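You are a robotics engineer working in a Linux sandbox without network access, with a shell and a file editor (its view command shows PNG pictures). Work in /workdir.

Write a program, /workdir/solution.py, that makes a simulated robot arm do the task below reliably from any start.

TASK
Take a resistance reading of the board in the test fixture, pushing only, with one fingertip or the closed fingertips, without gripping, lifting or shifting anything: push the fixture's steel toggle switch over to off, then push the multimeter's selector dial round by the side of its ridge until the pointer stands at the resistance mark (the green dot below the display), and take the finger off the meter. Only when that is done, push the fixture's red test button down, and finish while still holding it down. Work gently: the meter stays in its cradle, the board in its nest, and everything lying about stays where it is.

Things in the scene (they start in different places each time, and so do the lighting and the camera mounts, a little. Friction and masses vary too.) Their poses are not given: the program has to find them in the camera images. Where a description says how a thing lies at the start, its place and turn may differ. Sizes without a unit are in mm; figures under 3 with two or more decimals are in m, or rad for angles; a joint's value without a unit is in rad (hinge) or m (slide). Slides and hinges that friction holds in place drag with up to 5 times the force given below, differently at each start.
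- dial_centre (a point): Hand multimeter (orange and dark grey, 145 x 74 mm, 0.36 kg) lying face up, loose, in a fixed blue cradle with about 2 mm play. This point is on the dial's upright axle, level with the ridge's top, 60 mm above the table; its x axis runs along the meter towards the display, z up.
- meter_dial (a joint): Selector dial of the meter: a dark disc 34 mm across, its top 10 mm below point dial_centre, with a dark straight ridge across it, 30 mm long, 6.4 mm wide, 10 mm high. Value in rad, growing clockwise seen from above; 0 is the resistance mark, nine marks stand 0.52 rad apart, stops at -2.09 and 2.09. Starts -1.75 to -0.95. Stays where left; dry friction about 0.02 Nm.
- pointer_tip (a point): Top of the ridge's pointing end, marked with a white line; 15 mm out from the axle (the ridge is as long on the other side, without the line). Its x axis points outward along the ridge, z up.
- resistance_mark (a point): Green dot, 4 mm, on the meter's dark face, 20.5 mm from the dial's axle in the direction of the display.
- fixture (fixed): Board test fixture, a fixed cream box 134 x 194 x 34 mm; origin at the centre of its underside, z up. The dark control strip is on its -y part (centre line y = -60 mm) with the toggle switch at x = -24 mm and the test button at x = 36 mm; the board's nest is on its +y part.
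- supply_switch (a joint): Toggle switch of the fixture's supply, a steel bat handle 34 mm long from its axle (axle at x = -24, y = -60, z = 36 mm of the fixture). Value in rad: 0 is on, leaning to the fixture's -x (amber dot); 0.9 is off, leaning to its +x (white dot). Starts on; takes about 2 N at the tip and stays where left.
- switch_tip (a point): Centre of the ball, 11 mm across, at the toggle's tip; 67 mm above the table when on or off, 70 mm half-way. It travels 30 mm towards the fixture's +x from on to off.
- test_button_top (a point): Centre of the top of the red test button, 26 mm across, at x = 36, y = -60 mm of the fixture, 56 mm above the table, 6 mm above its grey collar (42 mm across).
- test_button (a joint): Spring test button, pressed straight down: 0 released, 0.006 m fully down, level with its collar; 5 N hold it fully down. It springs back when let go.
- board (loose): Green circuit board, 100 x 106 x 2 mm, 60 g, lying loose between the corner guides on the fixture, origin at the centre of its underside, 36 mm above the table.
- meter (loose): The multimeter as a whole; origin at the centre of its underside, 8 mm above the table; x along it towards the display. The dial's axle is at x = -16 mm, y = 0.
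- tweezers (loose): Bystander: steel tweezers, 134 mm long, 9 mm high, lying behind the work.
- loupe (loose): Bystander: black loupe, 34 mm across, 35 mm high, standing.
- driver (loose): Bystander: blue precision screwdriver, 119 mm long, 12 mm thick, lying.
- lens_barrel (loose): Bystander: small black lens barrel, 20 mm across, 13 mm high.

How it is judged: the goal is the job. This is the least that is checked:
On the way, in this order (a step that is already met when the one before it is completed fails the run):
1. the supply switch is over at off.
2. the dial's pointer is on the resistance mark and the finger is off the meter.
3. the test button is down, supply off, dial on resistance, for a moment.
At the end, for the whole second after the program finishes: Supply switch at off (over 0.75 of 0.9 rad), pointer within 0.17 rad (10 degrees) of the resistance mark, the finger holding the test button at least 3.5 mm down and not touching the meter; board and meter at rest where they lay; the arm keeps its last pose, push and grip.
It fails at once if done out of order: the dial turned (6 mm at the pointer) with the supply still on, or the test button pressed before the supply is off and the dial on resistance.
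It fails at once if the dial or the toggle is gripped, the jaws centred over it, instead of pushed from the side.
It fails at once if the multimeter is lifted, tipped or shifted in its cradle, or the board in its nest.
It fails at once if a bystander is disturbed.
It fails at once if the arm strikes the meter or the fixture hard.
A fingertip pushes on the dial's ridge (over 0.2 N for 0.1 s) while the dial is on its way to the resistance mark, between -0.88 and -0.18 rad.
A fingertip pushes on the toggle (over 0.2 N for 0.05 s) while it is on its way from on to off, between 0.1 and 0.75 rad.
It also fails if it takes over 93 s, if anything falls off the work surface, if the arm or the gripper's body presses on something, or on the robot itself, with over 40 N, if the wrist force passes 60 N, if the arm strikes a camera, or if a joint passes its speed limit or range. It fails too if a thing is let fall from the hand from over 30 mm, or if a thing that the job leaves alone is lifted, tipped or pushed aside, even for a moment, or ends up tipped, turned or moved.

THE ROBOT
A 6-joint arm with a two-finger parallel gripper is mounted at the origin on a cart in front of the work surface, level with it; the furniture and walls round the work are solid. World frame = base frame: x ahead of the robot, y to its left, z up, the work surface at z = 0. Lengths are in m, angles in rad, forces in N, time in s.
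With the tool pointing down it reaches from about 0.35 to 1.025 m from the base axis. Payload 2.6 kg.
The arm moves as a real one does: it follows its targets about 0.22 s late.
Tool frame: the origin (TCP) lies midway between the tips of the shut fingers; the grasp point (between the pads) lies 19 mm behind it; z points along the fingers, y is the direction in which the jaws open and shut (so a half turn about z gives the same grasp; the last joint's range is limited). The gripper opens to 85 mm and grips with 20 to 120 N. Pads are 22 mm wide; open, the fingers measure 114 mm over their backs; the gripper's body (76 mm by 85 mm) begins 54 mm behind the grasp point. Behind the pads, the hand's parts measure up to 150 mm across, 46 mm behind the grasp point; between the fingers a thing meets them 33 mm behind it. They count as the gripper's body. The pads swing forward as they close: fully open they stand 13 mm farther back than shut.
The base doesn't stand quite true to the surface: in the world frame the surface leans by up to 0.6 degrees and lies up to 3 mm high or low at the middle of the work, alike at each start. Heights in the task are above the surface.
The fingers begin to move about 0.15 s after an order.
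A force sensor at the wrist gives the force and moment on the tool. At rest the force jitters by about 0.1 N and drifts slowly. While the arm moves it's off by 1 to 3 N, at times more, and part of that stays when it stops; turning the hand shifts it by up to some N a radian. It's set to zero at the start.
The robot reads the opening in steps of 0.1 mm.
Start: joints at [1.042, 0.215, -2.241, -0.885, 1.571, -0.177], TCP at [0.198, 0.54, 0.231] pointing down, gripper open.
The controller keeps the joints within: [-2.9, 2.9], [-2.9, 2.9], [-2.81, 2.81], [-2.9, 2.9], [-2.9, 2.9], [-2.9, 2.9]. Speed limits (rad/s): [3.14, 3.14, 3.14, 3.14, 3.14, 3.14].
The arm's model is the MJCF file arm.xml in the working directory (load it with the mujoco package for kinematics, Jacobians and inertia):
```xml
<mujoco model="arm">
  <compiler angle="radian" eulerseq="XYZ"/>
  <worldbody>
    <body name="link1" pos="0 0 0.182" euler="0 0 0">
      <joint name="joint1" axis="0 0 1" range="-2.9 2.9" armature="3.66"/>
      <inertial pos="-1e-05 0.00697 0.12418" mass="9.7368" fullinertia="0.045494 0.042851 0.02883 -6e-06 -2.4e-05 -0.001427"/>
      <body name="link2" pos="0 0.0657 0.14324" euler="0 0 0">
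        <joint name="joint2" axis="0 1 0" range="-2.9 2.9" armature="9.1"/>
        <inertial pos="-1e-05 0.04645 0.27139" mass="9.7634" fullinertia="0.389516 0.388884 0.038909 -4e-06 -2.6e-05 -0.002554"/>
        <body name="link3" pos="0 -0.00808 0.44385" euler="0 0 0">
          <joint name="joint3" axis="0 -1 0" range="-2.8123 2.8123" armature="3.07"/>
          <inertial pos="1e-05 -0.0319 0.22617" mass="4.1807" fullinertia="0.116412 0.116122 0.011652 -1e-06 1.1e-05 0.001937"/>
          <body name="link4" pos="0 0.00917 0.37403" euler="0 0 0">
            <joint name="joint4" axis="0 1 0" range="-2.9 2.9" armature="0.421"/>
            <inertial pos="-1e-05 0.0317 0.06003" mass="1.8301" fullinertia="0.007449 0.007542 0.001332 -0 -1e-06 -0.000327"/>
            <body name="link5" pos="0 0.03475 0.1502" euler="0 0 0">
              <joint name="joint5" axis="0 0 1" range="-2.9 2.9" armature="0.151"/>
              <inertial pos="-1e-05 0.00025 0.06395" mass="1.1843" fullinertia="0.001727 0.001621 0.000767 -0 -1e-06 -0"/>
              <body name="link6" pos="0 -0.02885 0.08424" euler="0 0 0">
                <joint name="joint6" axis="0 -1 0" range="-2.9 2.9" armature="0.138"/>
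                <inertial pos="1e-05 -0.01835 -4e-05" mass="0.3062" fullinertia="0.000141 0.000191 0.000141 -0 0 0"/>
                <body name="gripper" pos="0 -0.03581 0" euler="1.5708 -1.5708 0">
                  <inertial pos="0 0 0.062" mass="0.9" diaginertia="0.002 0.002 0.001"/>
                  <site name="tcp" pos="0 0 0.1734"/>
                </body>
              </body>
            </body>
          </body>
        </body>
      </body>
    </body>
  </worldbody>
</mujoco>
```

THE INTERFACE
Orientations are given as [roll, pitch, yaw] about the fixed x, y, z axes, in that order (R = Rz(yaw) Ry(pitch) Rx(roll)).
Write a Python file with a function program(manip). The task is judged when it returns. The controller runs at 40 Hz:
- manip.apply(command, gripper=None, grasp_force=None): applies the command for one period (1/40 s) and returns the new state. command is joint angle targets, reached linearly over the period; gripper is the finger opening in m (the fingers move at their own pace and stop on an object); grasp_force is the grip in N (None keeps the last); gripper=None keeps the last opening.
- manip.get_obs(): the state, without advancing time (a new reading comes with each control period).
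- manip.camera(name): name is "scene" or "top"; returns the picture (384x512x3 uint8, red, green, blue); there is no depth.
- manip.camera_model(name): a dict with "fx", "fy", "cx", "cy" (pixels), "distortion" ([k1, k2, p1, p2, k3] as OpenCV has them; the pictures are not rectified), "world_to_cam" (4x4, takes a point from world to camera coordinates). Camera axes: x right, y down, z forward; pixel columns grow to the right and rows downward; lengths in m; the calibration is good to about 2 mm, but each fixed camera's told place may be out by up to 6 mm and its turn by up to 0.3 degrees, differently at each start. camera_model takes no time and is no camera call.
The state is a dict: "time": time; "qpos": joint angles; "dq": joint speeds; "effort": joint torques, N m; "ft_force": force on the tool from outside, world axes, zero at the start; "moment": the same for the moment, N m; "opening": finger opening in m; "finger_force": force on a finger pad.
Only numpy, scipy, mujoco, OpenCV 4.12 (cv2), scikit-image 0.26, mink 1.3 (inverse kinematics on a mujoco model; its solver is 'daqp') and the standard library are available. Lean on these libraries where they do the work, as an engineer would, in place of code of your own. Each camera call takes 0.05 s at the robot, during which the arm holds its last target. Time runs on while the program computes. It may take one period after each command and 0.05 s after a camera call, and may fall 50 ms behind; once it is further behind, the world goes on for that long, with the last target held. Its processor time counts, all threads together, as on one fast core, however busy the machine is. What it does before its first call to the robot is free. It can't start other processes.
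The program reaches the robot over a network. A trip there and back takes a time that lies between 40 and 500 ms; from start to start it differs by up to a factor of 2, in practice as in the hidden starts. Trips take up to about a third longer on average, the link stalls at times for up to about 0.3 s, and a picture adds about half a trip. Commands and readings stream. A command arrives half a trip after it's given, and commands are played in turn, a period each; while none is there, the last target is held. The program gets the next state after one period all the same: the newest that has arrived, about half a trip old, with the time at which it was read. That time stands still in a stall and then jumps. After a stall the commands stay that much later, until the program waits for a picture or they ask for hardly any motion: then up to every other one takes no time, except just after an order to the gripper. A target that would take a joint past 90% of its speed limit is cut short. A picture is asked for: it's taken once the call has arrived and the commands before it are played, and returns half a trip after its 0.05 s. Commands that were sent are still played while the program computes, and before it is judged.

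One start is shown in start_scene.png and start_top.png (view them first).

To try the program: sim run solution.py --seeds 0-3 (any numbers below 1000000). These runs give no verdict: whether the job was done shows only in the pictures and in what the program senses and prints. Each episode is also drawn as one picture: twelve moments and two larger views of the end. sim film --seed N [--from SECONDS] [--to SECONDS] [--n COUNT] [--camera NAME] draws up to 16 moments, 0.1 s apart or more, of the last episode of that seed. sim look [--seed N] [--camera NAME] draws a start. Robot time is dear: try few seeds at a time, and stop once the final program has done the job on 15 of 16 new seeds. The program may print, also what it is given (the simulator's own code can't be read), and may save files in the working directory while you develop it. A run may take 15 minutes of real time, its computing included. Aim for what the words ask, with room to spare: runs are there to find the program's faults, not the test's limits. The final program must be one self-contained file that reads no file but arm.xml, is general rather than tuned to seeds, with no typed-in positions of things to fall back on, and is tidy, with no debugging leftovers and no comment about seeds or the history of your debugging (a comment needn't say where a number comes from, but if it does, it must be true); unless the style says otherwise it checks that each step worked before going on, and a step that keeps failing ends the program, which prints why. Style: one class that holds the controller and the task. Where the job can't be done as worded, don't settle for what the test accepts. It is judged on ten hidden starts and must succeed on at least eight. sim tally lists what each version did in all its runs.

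View /workdir/start_scene.png

View /workdir/start_top.png

```bash
cd /workdir; ls -la; cat arm.xml; sim --help; nproc
```

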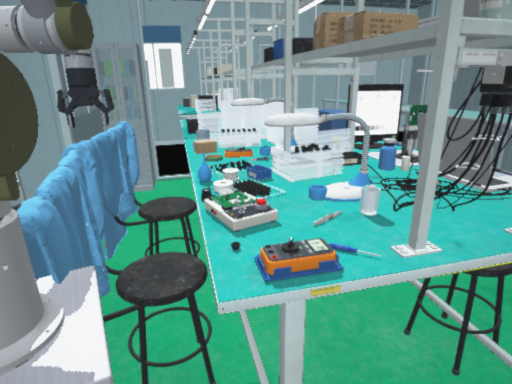

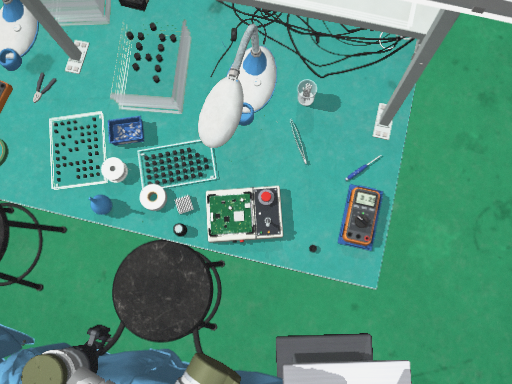

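```text
total 584
drwxr-xr-x  3 agent agent   4096 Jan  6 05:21 .
drwxr-xr-x 23 root  root    4096 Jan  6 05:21 ..
-rw-r--r--  1 agent agent   2092 Jan  1  1970 arm.xml
drwxr-xr-x  2 agent agent   4096 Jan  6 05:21 pics
-rw-r--r--  1 agent agent 269624 Jan  1  1970 start_scene.png
-rw-r--r--  1 agent agent 309500 Jan  1  1970 start_top.png
<mujoco model="arm">
  <compiler angle="radian" eulerseq="XYZ"/>
  <worldbody>
    <body name="link1" pos="0 0 0.182" euler="0 0 0">
      <joint name="joint1" axis="0 0 1" range="-2.9 2.9" armature="3.66"/>
      <inertial pos="-1e-05 0.00697 0.12418" mass="9.7368" fullinertia="0.045494 0.042851 0.02883 -6e-06 -2.4e-05 -0.001427"/>
      <body name="link2" pos="0 0.0657 0.14324" euler="0 0 0">
        <joint name="joint2" axis="0 1 0" range="-2.9 2.9" armature="9.1"/>
        <inertial pos="-1e-05 0.04645 0.27139" mass="9.7634" fullinertia="0.389516 0.388884 0.038909 -4e-06 -2.6e-05 -0.002554"/>
        <body name="link3" pos="0 -0.00808 0.44385" euler="0 0 0">
          <joint name="joint3" axis="0 -1 0" range="-2.8123 2.8123" armature="3.07"/>
          <inertial pos="1e-05 -0.0319 0.22617" mass="4.1807" fullinertia="0.116412 0.116122 0.011652 -1e-06 1.1e-05 0.001937"/>
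          <body name="link4" pos="0 0.00917 0.37403" euler="0 0 0">
            <joint name="joint4" axis="0 1 0" range="-2.9 2.9" armature="0.421"/>
            <inertial pos="-1e-05 0.0317 0.06003" mass="1.8301" fullinertia="0.007449 0.007542 0.001332 -0 -1e-06 -0.000327"/>
            <body name="link5" pos="0 0.03475 0.1502" euler="0 0 0">
              <joint name="joint5" axis="0 0 1" range="-2.9 2.9" armature="0.151"/>
              <inertial pos="-1e-05 0.00025 0.06395" mass="1.1843" fullinertia="0.001727 0.001621 0.000767 -0 -1e-06 -0"/>
              <body name="link6" pos="0 -0.02885 0.08424" euler="0 0 0">
                <joint name="joint6" axis="0 -1 0" range="-2.9 2.9" armature="0.138"/>
                <inertial pos="1e-05 -0.01835 -4e-05" mass="0.3062" fullinertia="0.000141 0.000191 0.000141 -0 0 0"/>
                <body name="gripper" pos="0 -0.03581 0" euler="1.5708 -1.5708 0">
                  <inertial pos="0 0 0.062" mass="0.9" diaginertia="0.002 0.002 0.001"/>
                  <site name="tcp" pos="0 0 0.1734"/>
                </body>
              </body>
            </body>
          </body>
        </body>
      </body>
    </body>
  </worldbody>
</mujoco>usage: sim [-h] {run,look,film,tally} ...

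positional arguments:
  {run,look,film,tally}

options:
  -h, --help            show this help message and exit
4
```

```bash
cd /workdir; sim run --help; sim look --help; sim film --help; sim tally; ls pics
mkdir -p data; cat > grab.py <<'E'
import numpy as np, pickle, time, os
def program(manip):
    d={}
    for n in ("scene","top"):
        d[n]=[manip.camera(n) for _ in range(3)]
        d[n+"_m"]=manip.camera_model(n)
    d['obs']=manip.get_obs()
    print(d['scene_m'],d['top_m'],d['obs'])
    i=len(os.listdir('data'))
    pickle.dump(d,open('data/g_%d_%d.pkl'%(i,int(d['top'][0].sum())),'wb'))
E
sim run grab.py --seeds 0-1; ls data pics
```

```text
usage: sim run [-h] [--seeds SEEDS] [--film] program

positional arguments:
  program

options:
  -h, --help     show this help message and exit
  --seeds SEEDS
  --film
usage: sim look [-h] [--seed SEED] [--camera CAMERA]

options:
  -h, --help       show this help message and exit
  --seed SEED
  --camera CAMERA
usage: sim film [-h] [--seed SEED] [--from START] [--to STOP] [--n N]
                [--camera CAMERA]

options:
  -h, --help       show this help message and exit
  --seed SEED
  --from START
  --to STOP
  --n N
  --camera CAMERA
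no runs yet
seed 0: ran (2.32 s)
  peaks (forces smoothed over 0.04 s; joint_speed as a share of its limit): {'wrist_N': 0.06, 'joint_speed': 0.0}
  printed:
    {'fx': 327.87264197883076, 'fy': 327.87264197883076, 'cx': 254.33015247960552, 'cy': 196.18089150365796, 'distortion': array([-0.0379148,  0.       ,  0.       ,  0.       ,  0.       ]), 'world_to_cam': array([[ 0.86830677, -0.49469552, -0.03632759, -0.38963607],
           [-0.1968433 , -0.27642962, -0.94065901,  0.21880932],
           [ 0.45529778,  0.82393143, -0.33740321,  0.48545586],
           [ 0.        ,  0.        ,  0.        ,  1.        ]])} {'fx': 523.0996356738274, 'fy': 523.0996356738274, 'cx': 261.41878682983975, 'cy': 192.309875642565, 'distortion': array([-0.05907905,  0.        ,  0.        ,  0.        ,  0.        ]), 'world_to_cam': array([[ 0.00262573, -0.99998522,  0.00476098,  0.19656914],
           [-0.98582882, -0.00338708, -0.16772022,  0.57660925],
           [ 0.16773387, -0.00425312, -0.98582314,  1.28576219],
           [ 0.        ,  0.        ,  0.        ,  1.        ]])} {'time': 0.9833, 'qpos': array([ 1.04258511,  0.21500138, -2.24090934, -0.88053364,  1.57081038,
           -0.17750056]), 'dq': array([ 0.00059412, -0.00083048, -0.00135468, -0.00041054, -0.00010536,
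            0.00104908]), 'effort': array([-6.02722301e-01, -5.69390482e+01,  3.14573148e+01, -6.57947000e+00,
           -1.25365766e-02, -1.52964453e-03]), 'ft_force': array([ 0.01033193, -0.16812505,  0.02395936]), 'moment': array([-0.00512305, -0.00732653, -0.00721413]), 'finger_force': 0.0, 'opening': 0.085407}
seed 1: ran (2.33 s)
  peaks (forces smoothed over 0.04 s; joint_speed as a share of its limit): {'wrist_N': 0.06, 'joint_speed': 0.0}
  printed:
    {'fx': 327.87264197883076, 'fy': 327.87264197883076, 'cx': 254.33015247960552, 'cy': 196.18089150365796, 'distortion': array([-0.0379148,  0.       ,  0.       ,  0.       ,  0.       ]), 'world_to_cam': array([[ 0.86530418, -0.50117569, -0.00846179, -0.40728207],
           [-0.17846692, -0.29226879, -0.93953633,  0.21763626],
           [ 0.46839965,  0.81449486, -0.34234469,  0.45837653],
           [ 0.        ,  0.        ,  0.        ,  1.        ]])} {'fx': 523.0996356738274, 'fy': 523.0996356738274, 'cx': 261.41878682983975, 'cy': 192.309875642565, 'distortion': array([-0.05907905,  0.        ,  0.        ,  0.        ,  0.        ]), 'world_to_cam': array([[-0.01905892, -0.99979769,  0.00642954,  0.19121876],
           [-0.9894698 ,  0.01793842, -0.14362357,  0.53998449],
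           [ 0.14347918, -0.00909915, -0.98961151,  1.29599056],
           [ 0.        ,  0.        ,  0.        ,  1.        ]])} {'time': 0.9833, 'qpos': array([ 1.04258433,  0.2150007 , -2.24091047, -0.88053342,  1.570811  ,
           -0.17749824]), 'dq': array([ 4.77758144e-06, -3.69318304e-04,  1.26373250e-04,  3.64205461e-04,
            4.86621470e-04, -7.69451253e-04]), 'effort': array([-5.99100745e-01, -5.69358740e+01,  3.14637892e+01, -6.58405958e+00,
           -4.46464737e-03,  9.58919935e-03]), 'ft_force': array([-0.1227301 ,  0.19218965, -0.09286341]), 'moment': array([0.00411871, 0.00727397, 0.00173212]), 'finger_force': 0.0, 'opening': 0.085407}
2 run
data:
g_0_72399626.pkl
g_1_70850435.pkl

pics:
```

```bash
cd /workdir; sim look --seed 2; sim look --seed 2 --camera top; sim look --seed 2 --camera foo; ls -la . pics; python -c "
import cv2,glob
for f in glob.glob('pics/*.png'): print(f,cv2.imread(f).shape)"
```

```text
picture: /workdir/pics/look_1.png
picture: /workdir/pics/look_2.png
.:
total 592
drwxr-xr-x  4 agent agent   4096 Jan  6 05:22 .
drwxr-xr-x 23 root  root    4096 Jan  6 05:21 ..
-rw-r--r--  1 agent agent   2092 Jan  1  1970 arm.xml
drwxr-xr-x  2 agent agent   4096 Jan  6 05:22 data
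-rw-r--r--  1 agent agent    364 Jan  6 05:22 grab.py
drwxr-xr-x  2 agent agent   4096 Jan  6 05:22 pics
-rw-r--r--  1 agent agent 269624 Jan  1  1970 start_scene.png
-rw-r--r--  1 agent agent 309500 Jan  1  1970 start_top.png

pics:
total 576
drwxr-xr-x 2 agent agent   4096 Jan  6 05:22 .
drwxr-xr-x 4 agent agent   4096 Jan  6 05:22 ..
-rw-r--r-- 1 agent agent 264107 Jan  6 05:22 look_1.png
-rw-r--r-- 1 agent agent 312887 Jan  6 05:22 look_2.png
pics/look_1.png (384, 512, 3)
pics/look_2.png (384, 512, 3)
refused: cameras: scene, top
```

```bash
cd /workdir; for s in 3 4 5 6 7 8 9 10 11 12 13; do for c in top scene; do p=$(sim look --seed $s --camera $c | awk '{print $2}'); mv $p data/look_${s}_$c.png; done; done; mv pics/look_1.png data/look_2_scene.png; mv pics/look_2.png data/look_2_top.png
python -c "
import cv2,numpy as np
ims=[cv2.imread(f'data/look_{s}_top.png')[90:310,150:450] for s in range(2,14)]
cv2.imwrite('m.png',cv2.resize(np.vstack([np.hstack(ims[i:i+3]) for i in range(0,12,3)]),None,fx=2,fy=2,interpolation=cv2.INTER_CUBIC))
ims=[cv2.imread(f'data/look_{s}_scene.png')[150:320,160:400] for s in range(2,14)]
cv2.imwrite('m2.png',cv2.resize(np.vstack([np.hstack(ims[i:i+3]) for i in range(0,12,3)]),None,fx=2.5,fy=2.5,interpolation=cv2.INTER_CUBIC))
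"; sim tally
```

View /workdir/m.png

View /workdir/m2.png

```text
version 1, grab.py: 2 runs, on seeds 0-1; peak wrist force 0 N, highest fall 0 mm, largest shift of a thing to be left alone 0 mm
The program as it stands hasn't run.
```

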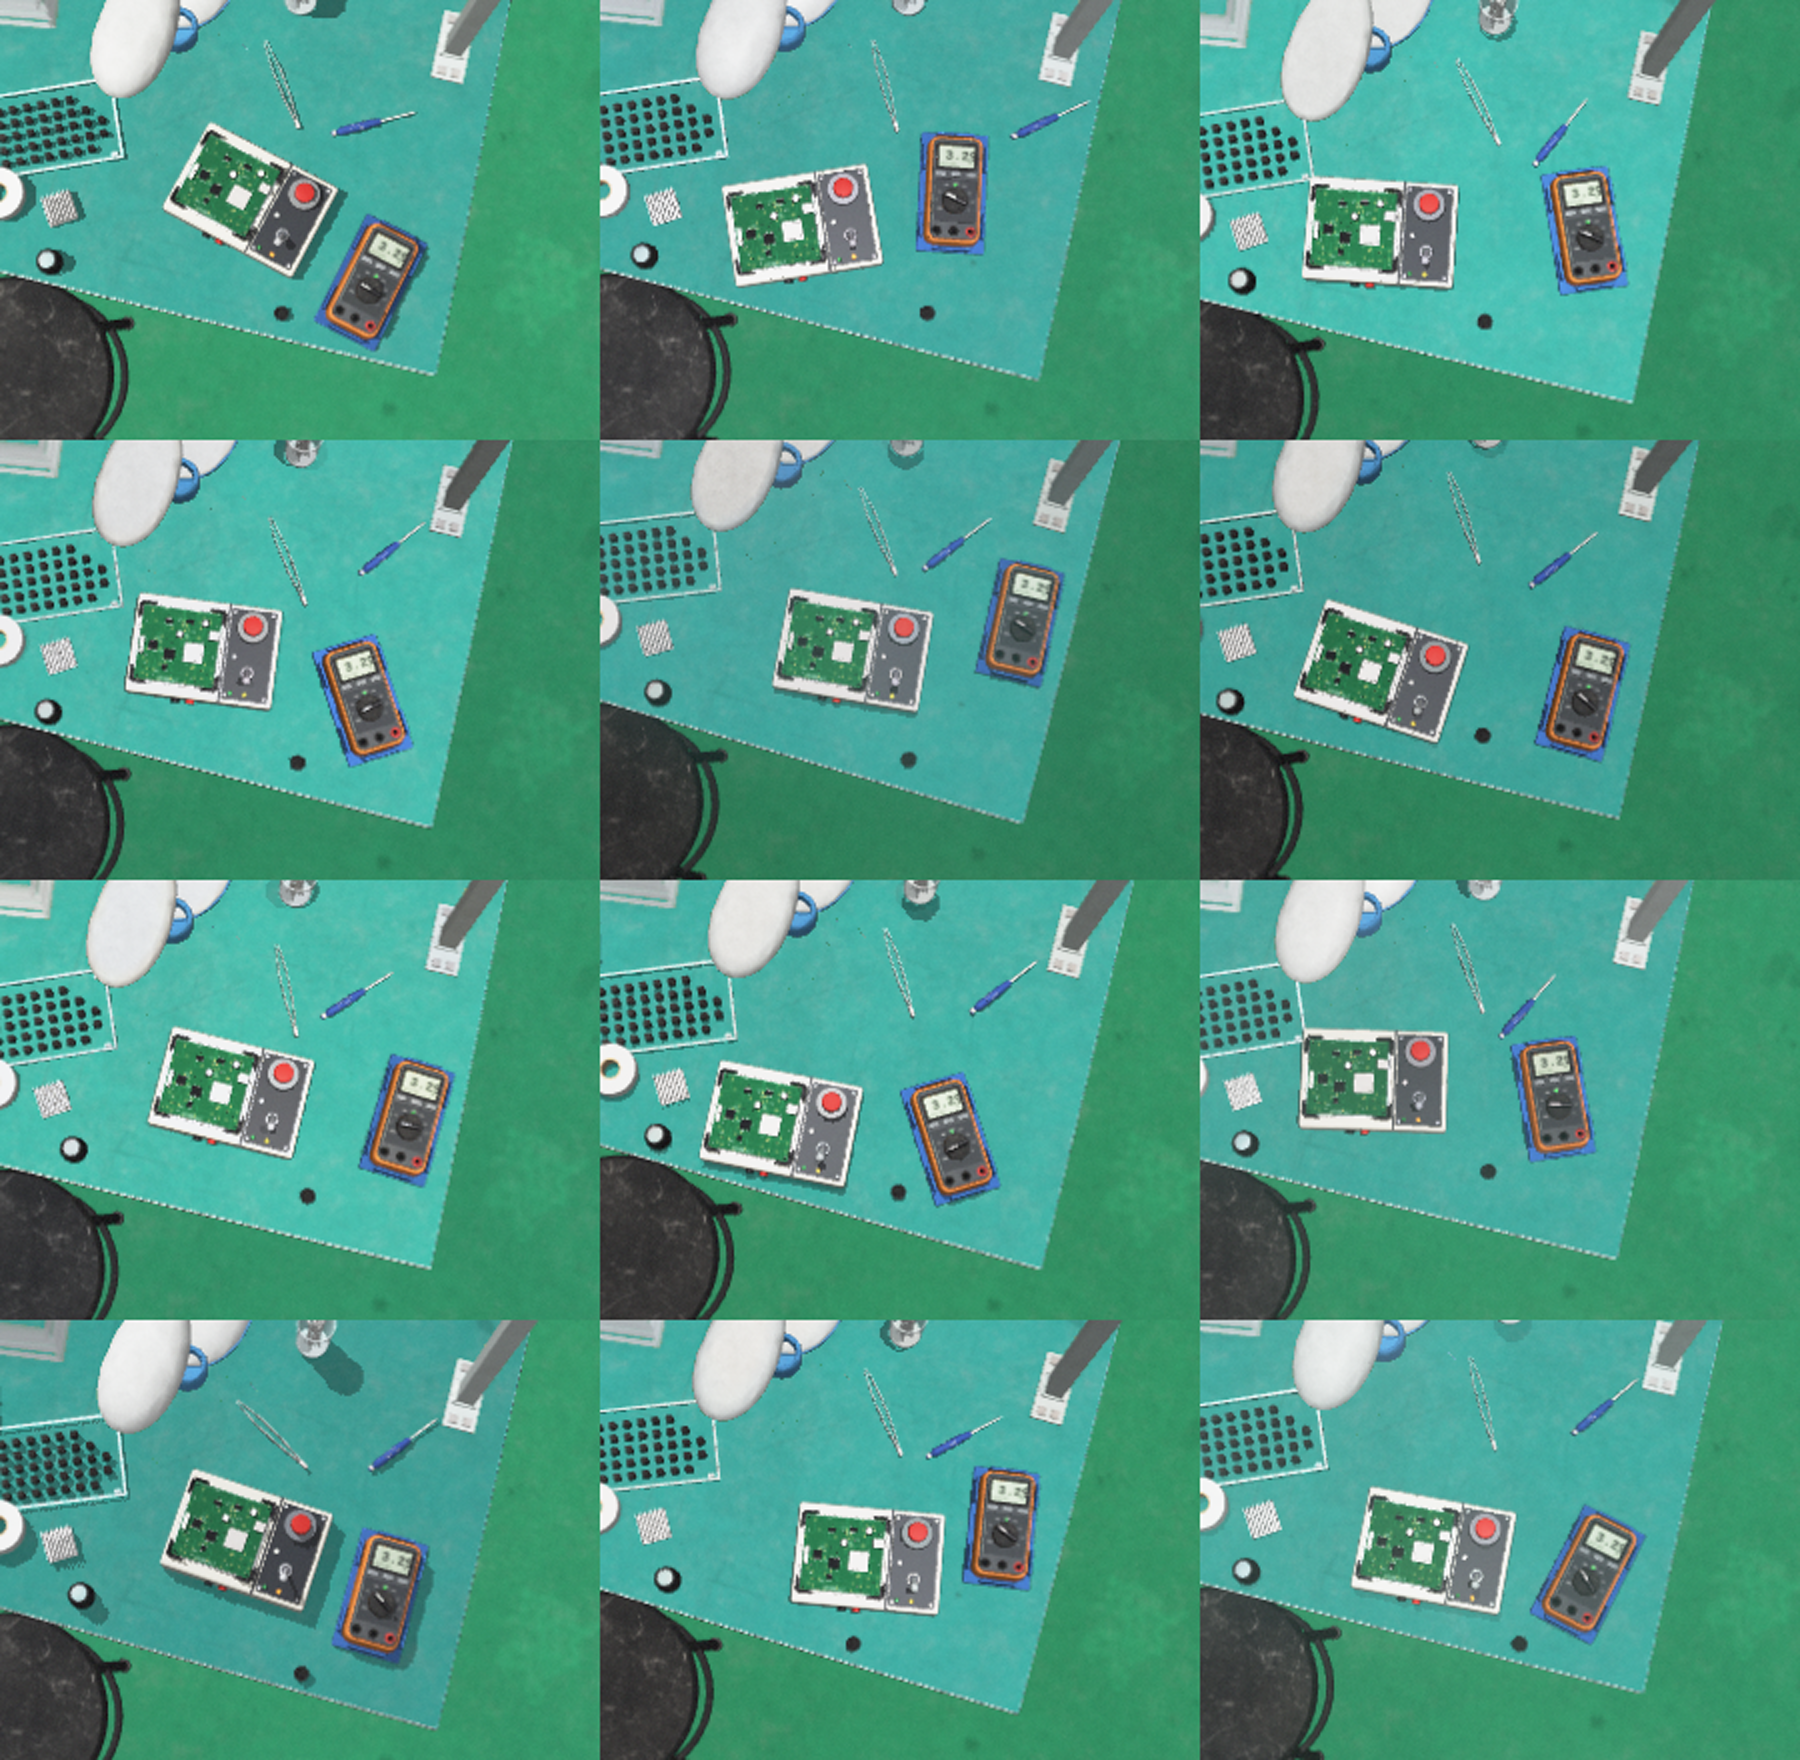

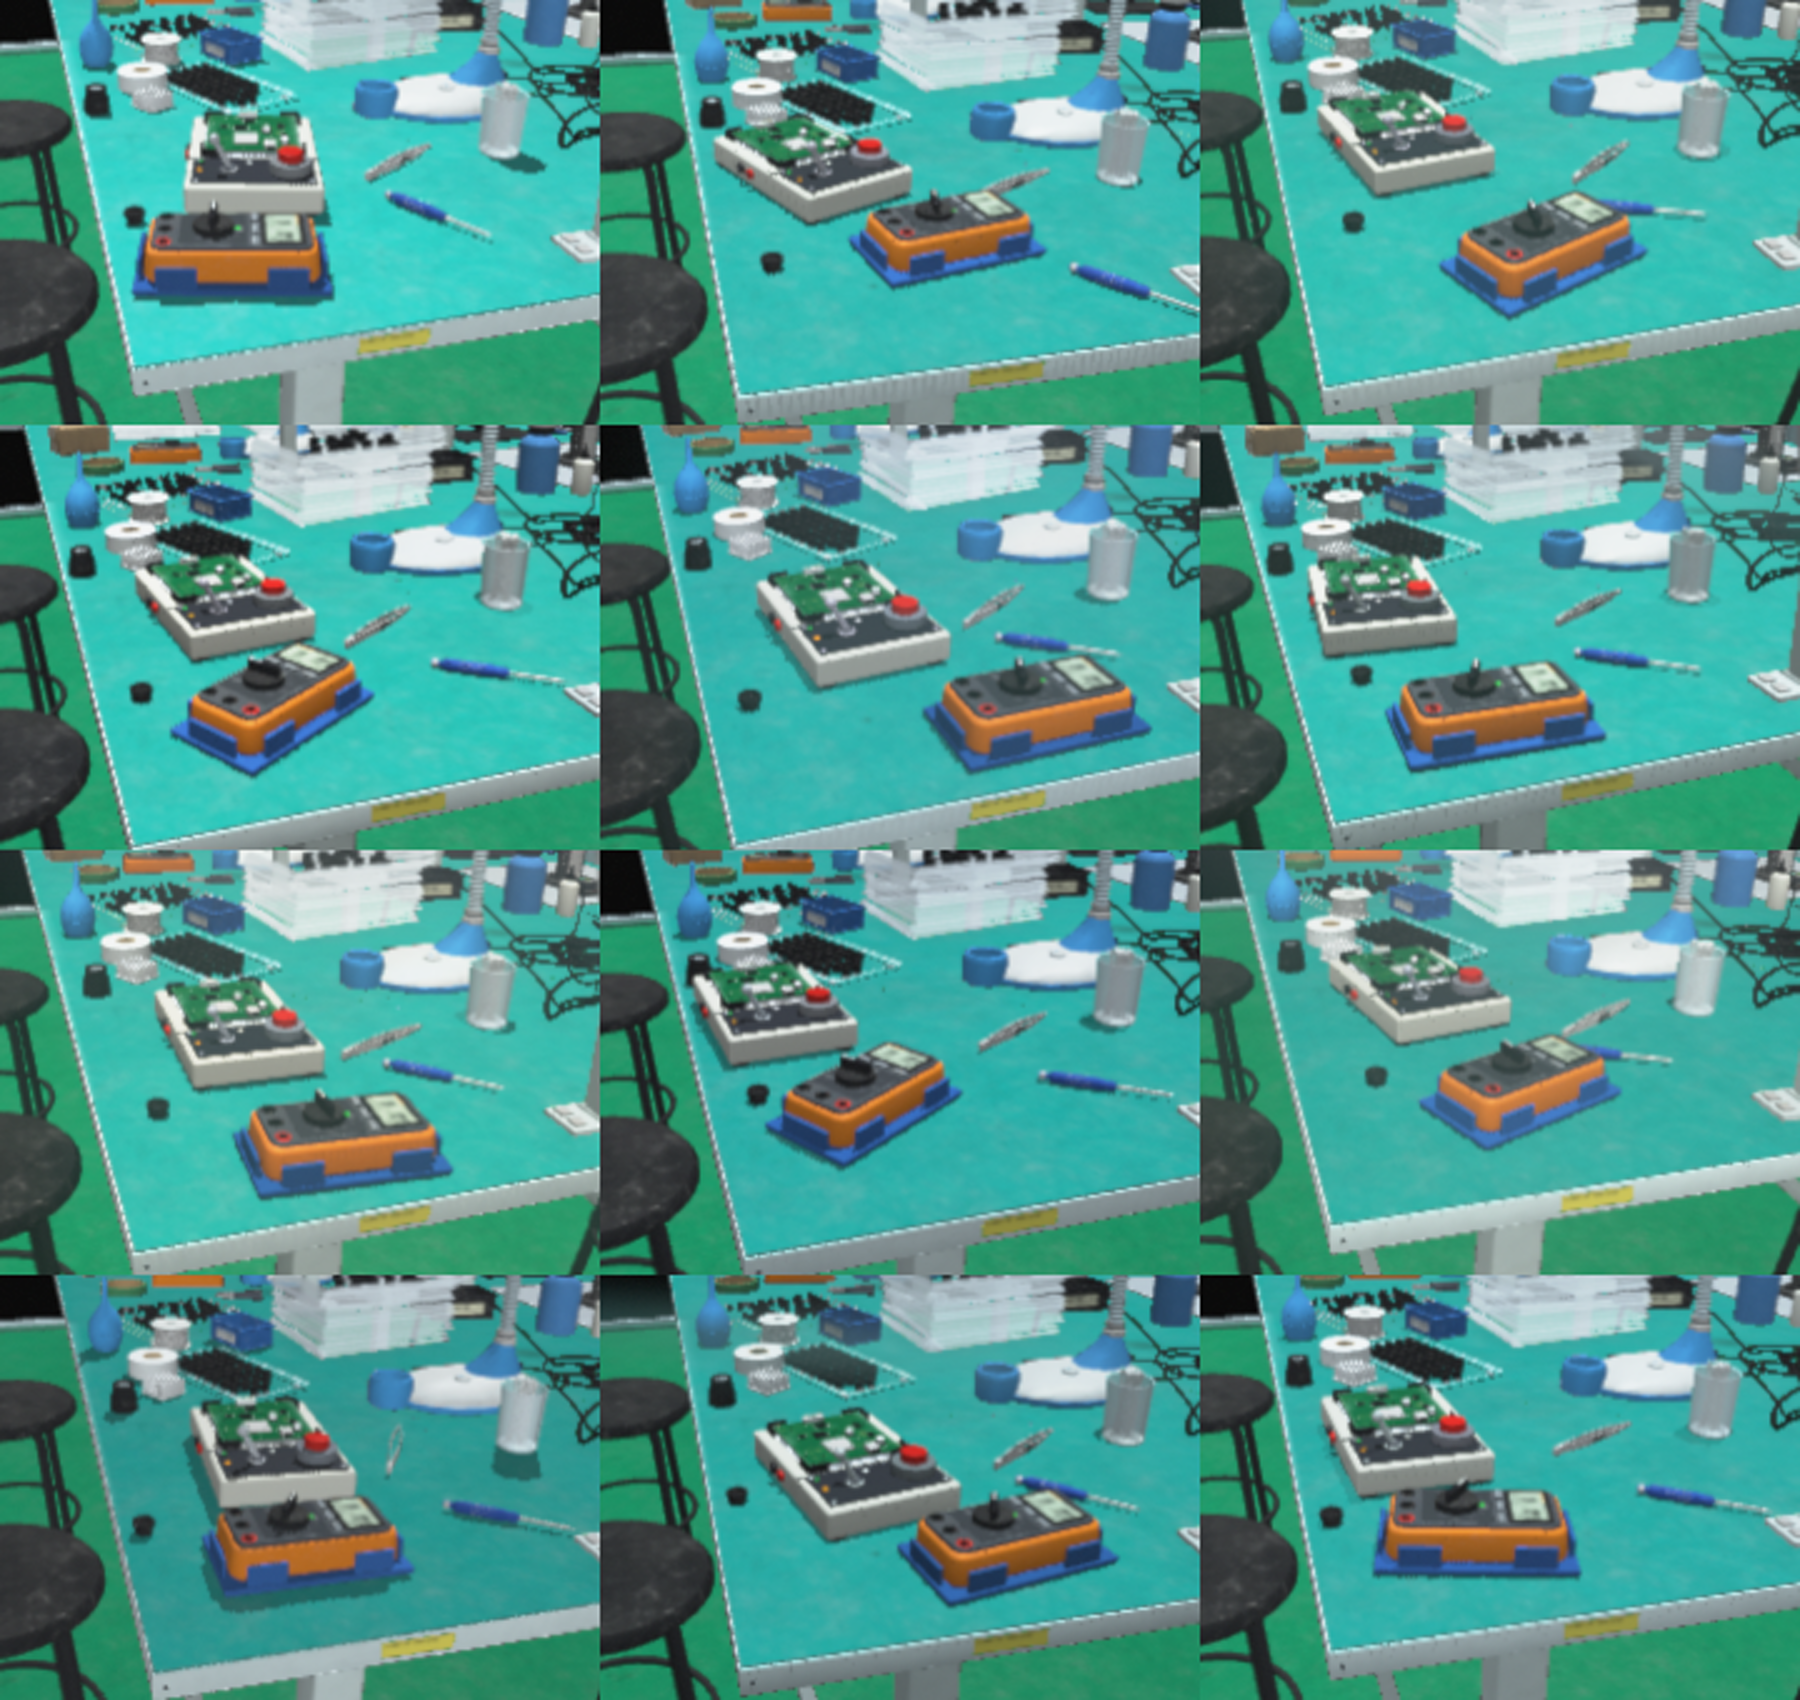

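```bash
cd /workdir; cat > v.py <<'E'
import cv2,numpy as np,pickle,glob
def proj(m,P):
    T=m['world_to_cam'];c=P@T[:3,:3].T+T[:3,3];x=c[...,:2]/c[...,2:];r=(x**2).sum(-1,keepdims=True)
    return x*(1+m['distortion'][0]*r)*[m['fx'],m['fy']]+[m['cx'],m['cy']]
def rect(im,m,z,x0,x1,y0,y1,s=.0003):
    X,Y=np.meshgrid(np.arange(x1,x0,-s),np.arange(y1,y0,-s),indexing='ij')
    uv=proj(m,np.stack([X,Y,X*0+z],-1)).astype('f4')
    return cv2.remap(im,uv[...,0],uv[...,1],cv2.INTER_CUBIC)
if __name__=="__main__":
  o=[]
  for f in sorted(glob.glob('data/g_*')):
    d=pickle.load(open(f,'rb'))
    print(np.std(d['top'][0].astype(float)-d['top'][1]))
    for n in('top','scene'): print(np.linalg.inv(d[n+'_m']['world_to_cam'])[:3,3])
    o.append(rect(d['top'][0],d['top_m'],.05,.38,.65,-.18,.36))
  cv2.imwrite('m.png',np.vstack(o)[...,::-1])
E
python v.py
```

View /workdir/m.png

```text
1.8064730783609926
[0.35225601 0.20398775 1.36330728]
[ 0.16036781 -0.53224818  0.35546479]
1.8363572160925294
[0.3519951  0.19328601 1.35885222]
[ 0.17656035 -0.51385692  0.35795361]
```

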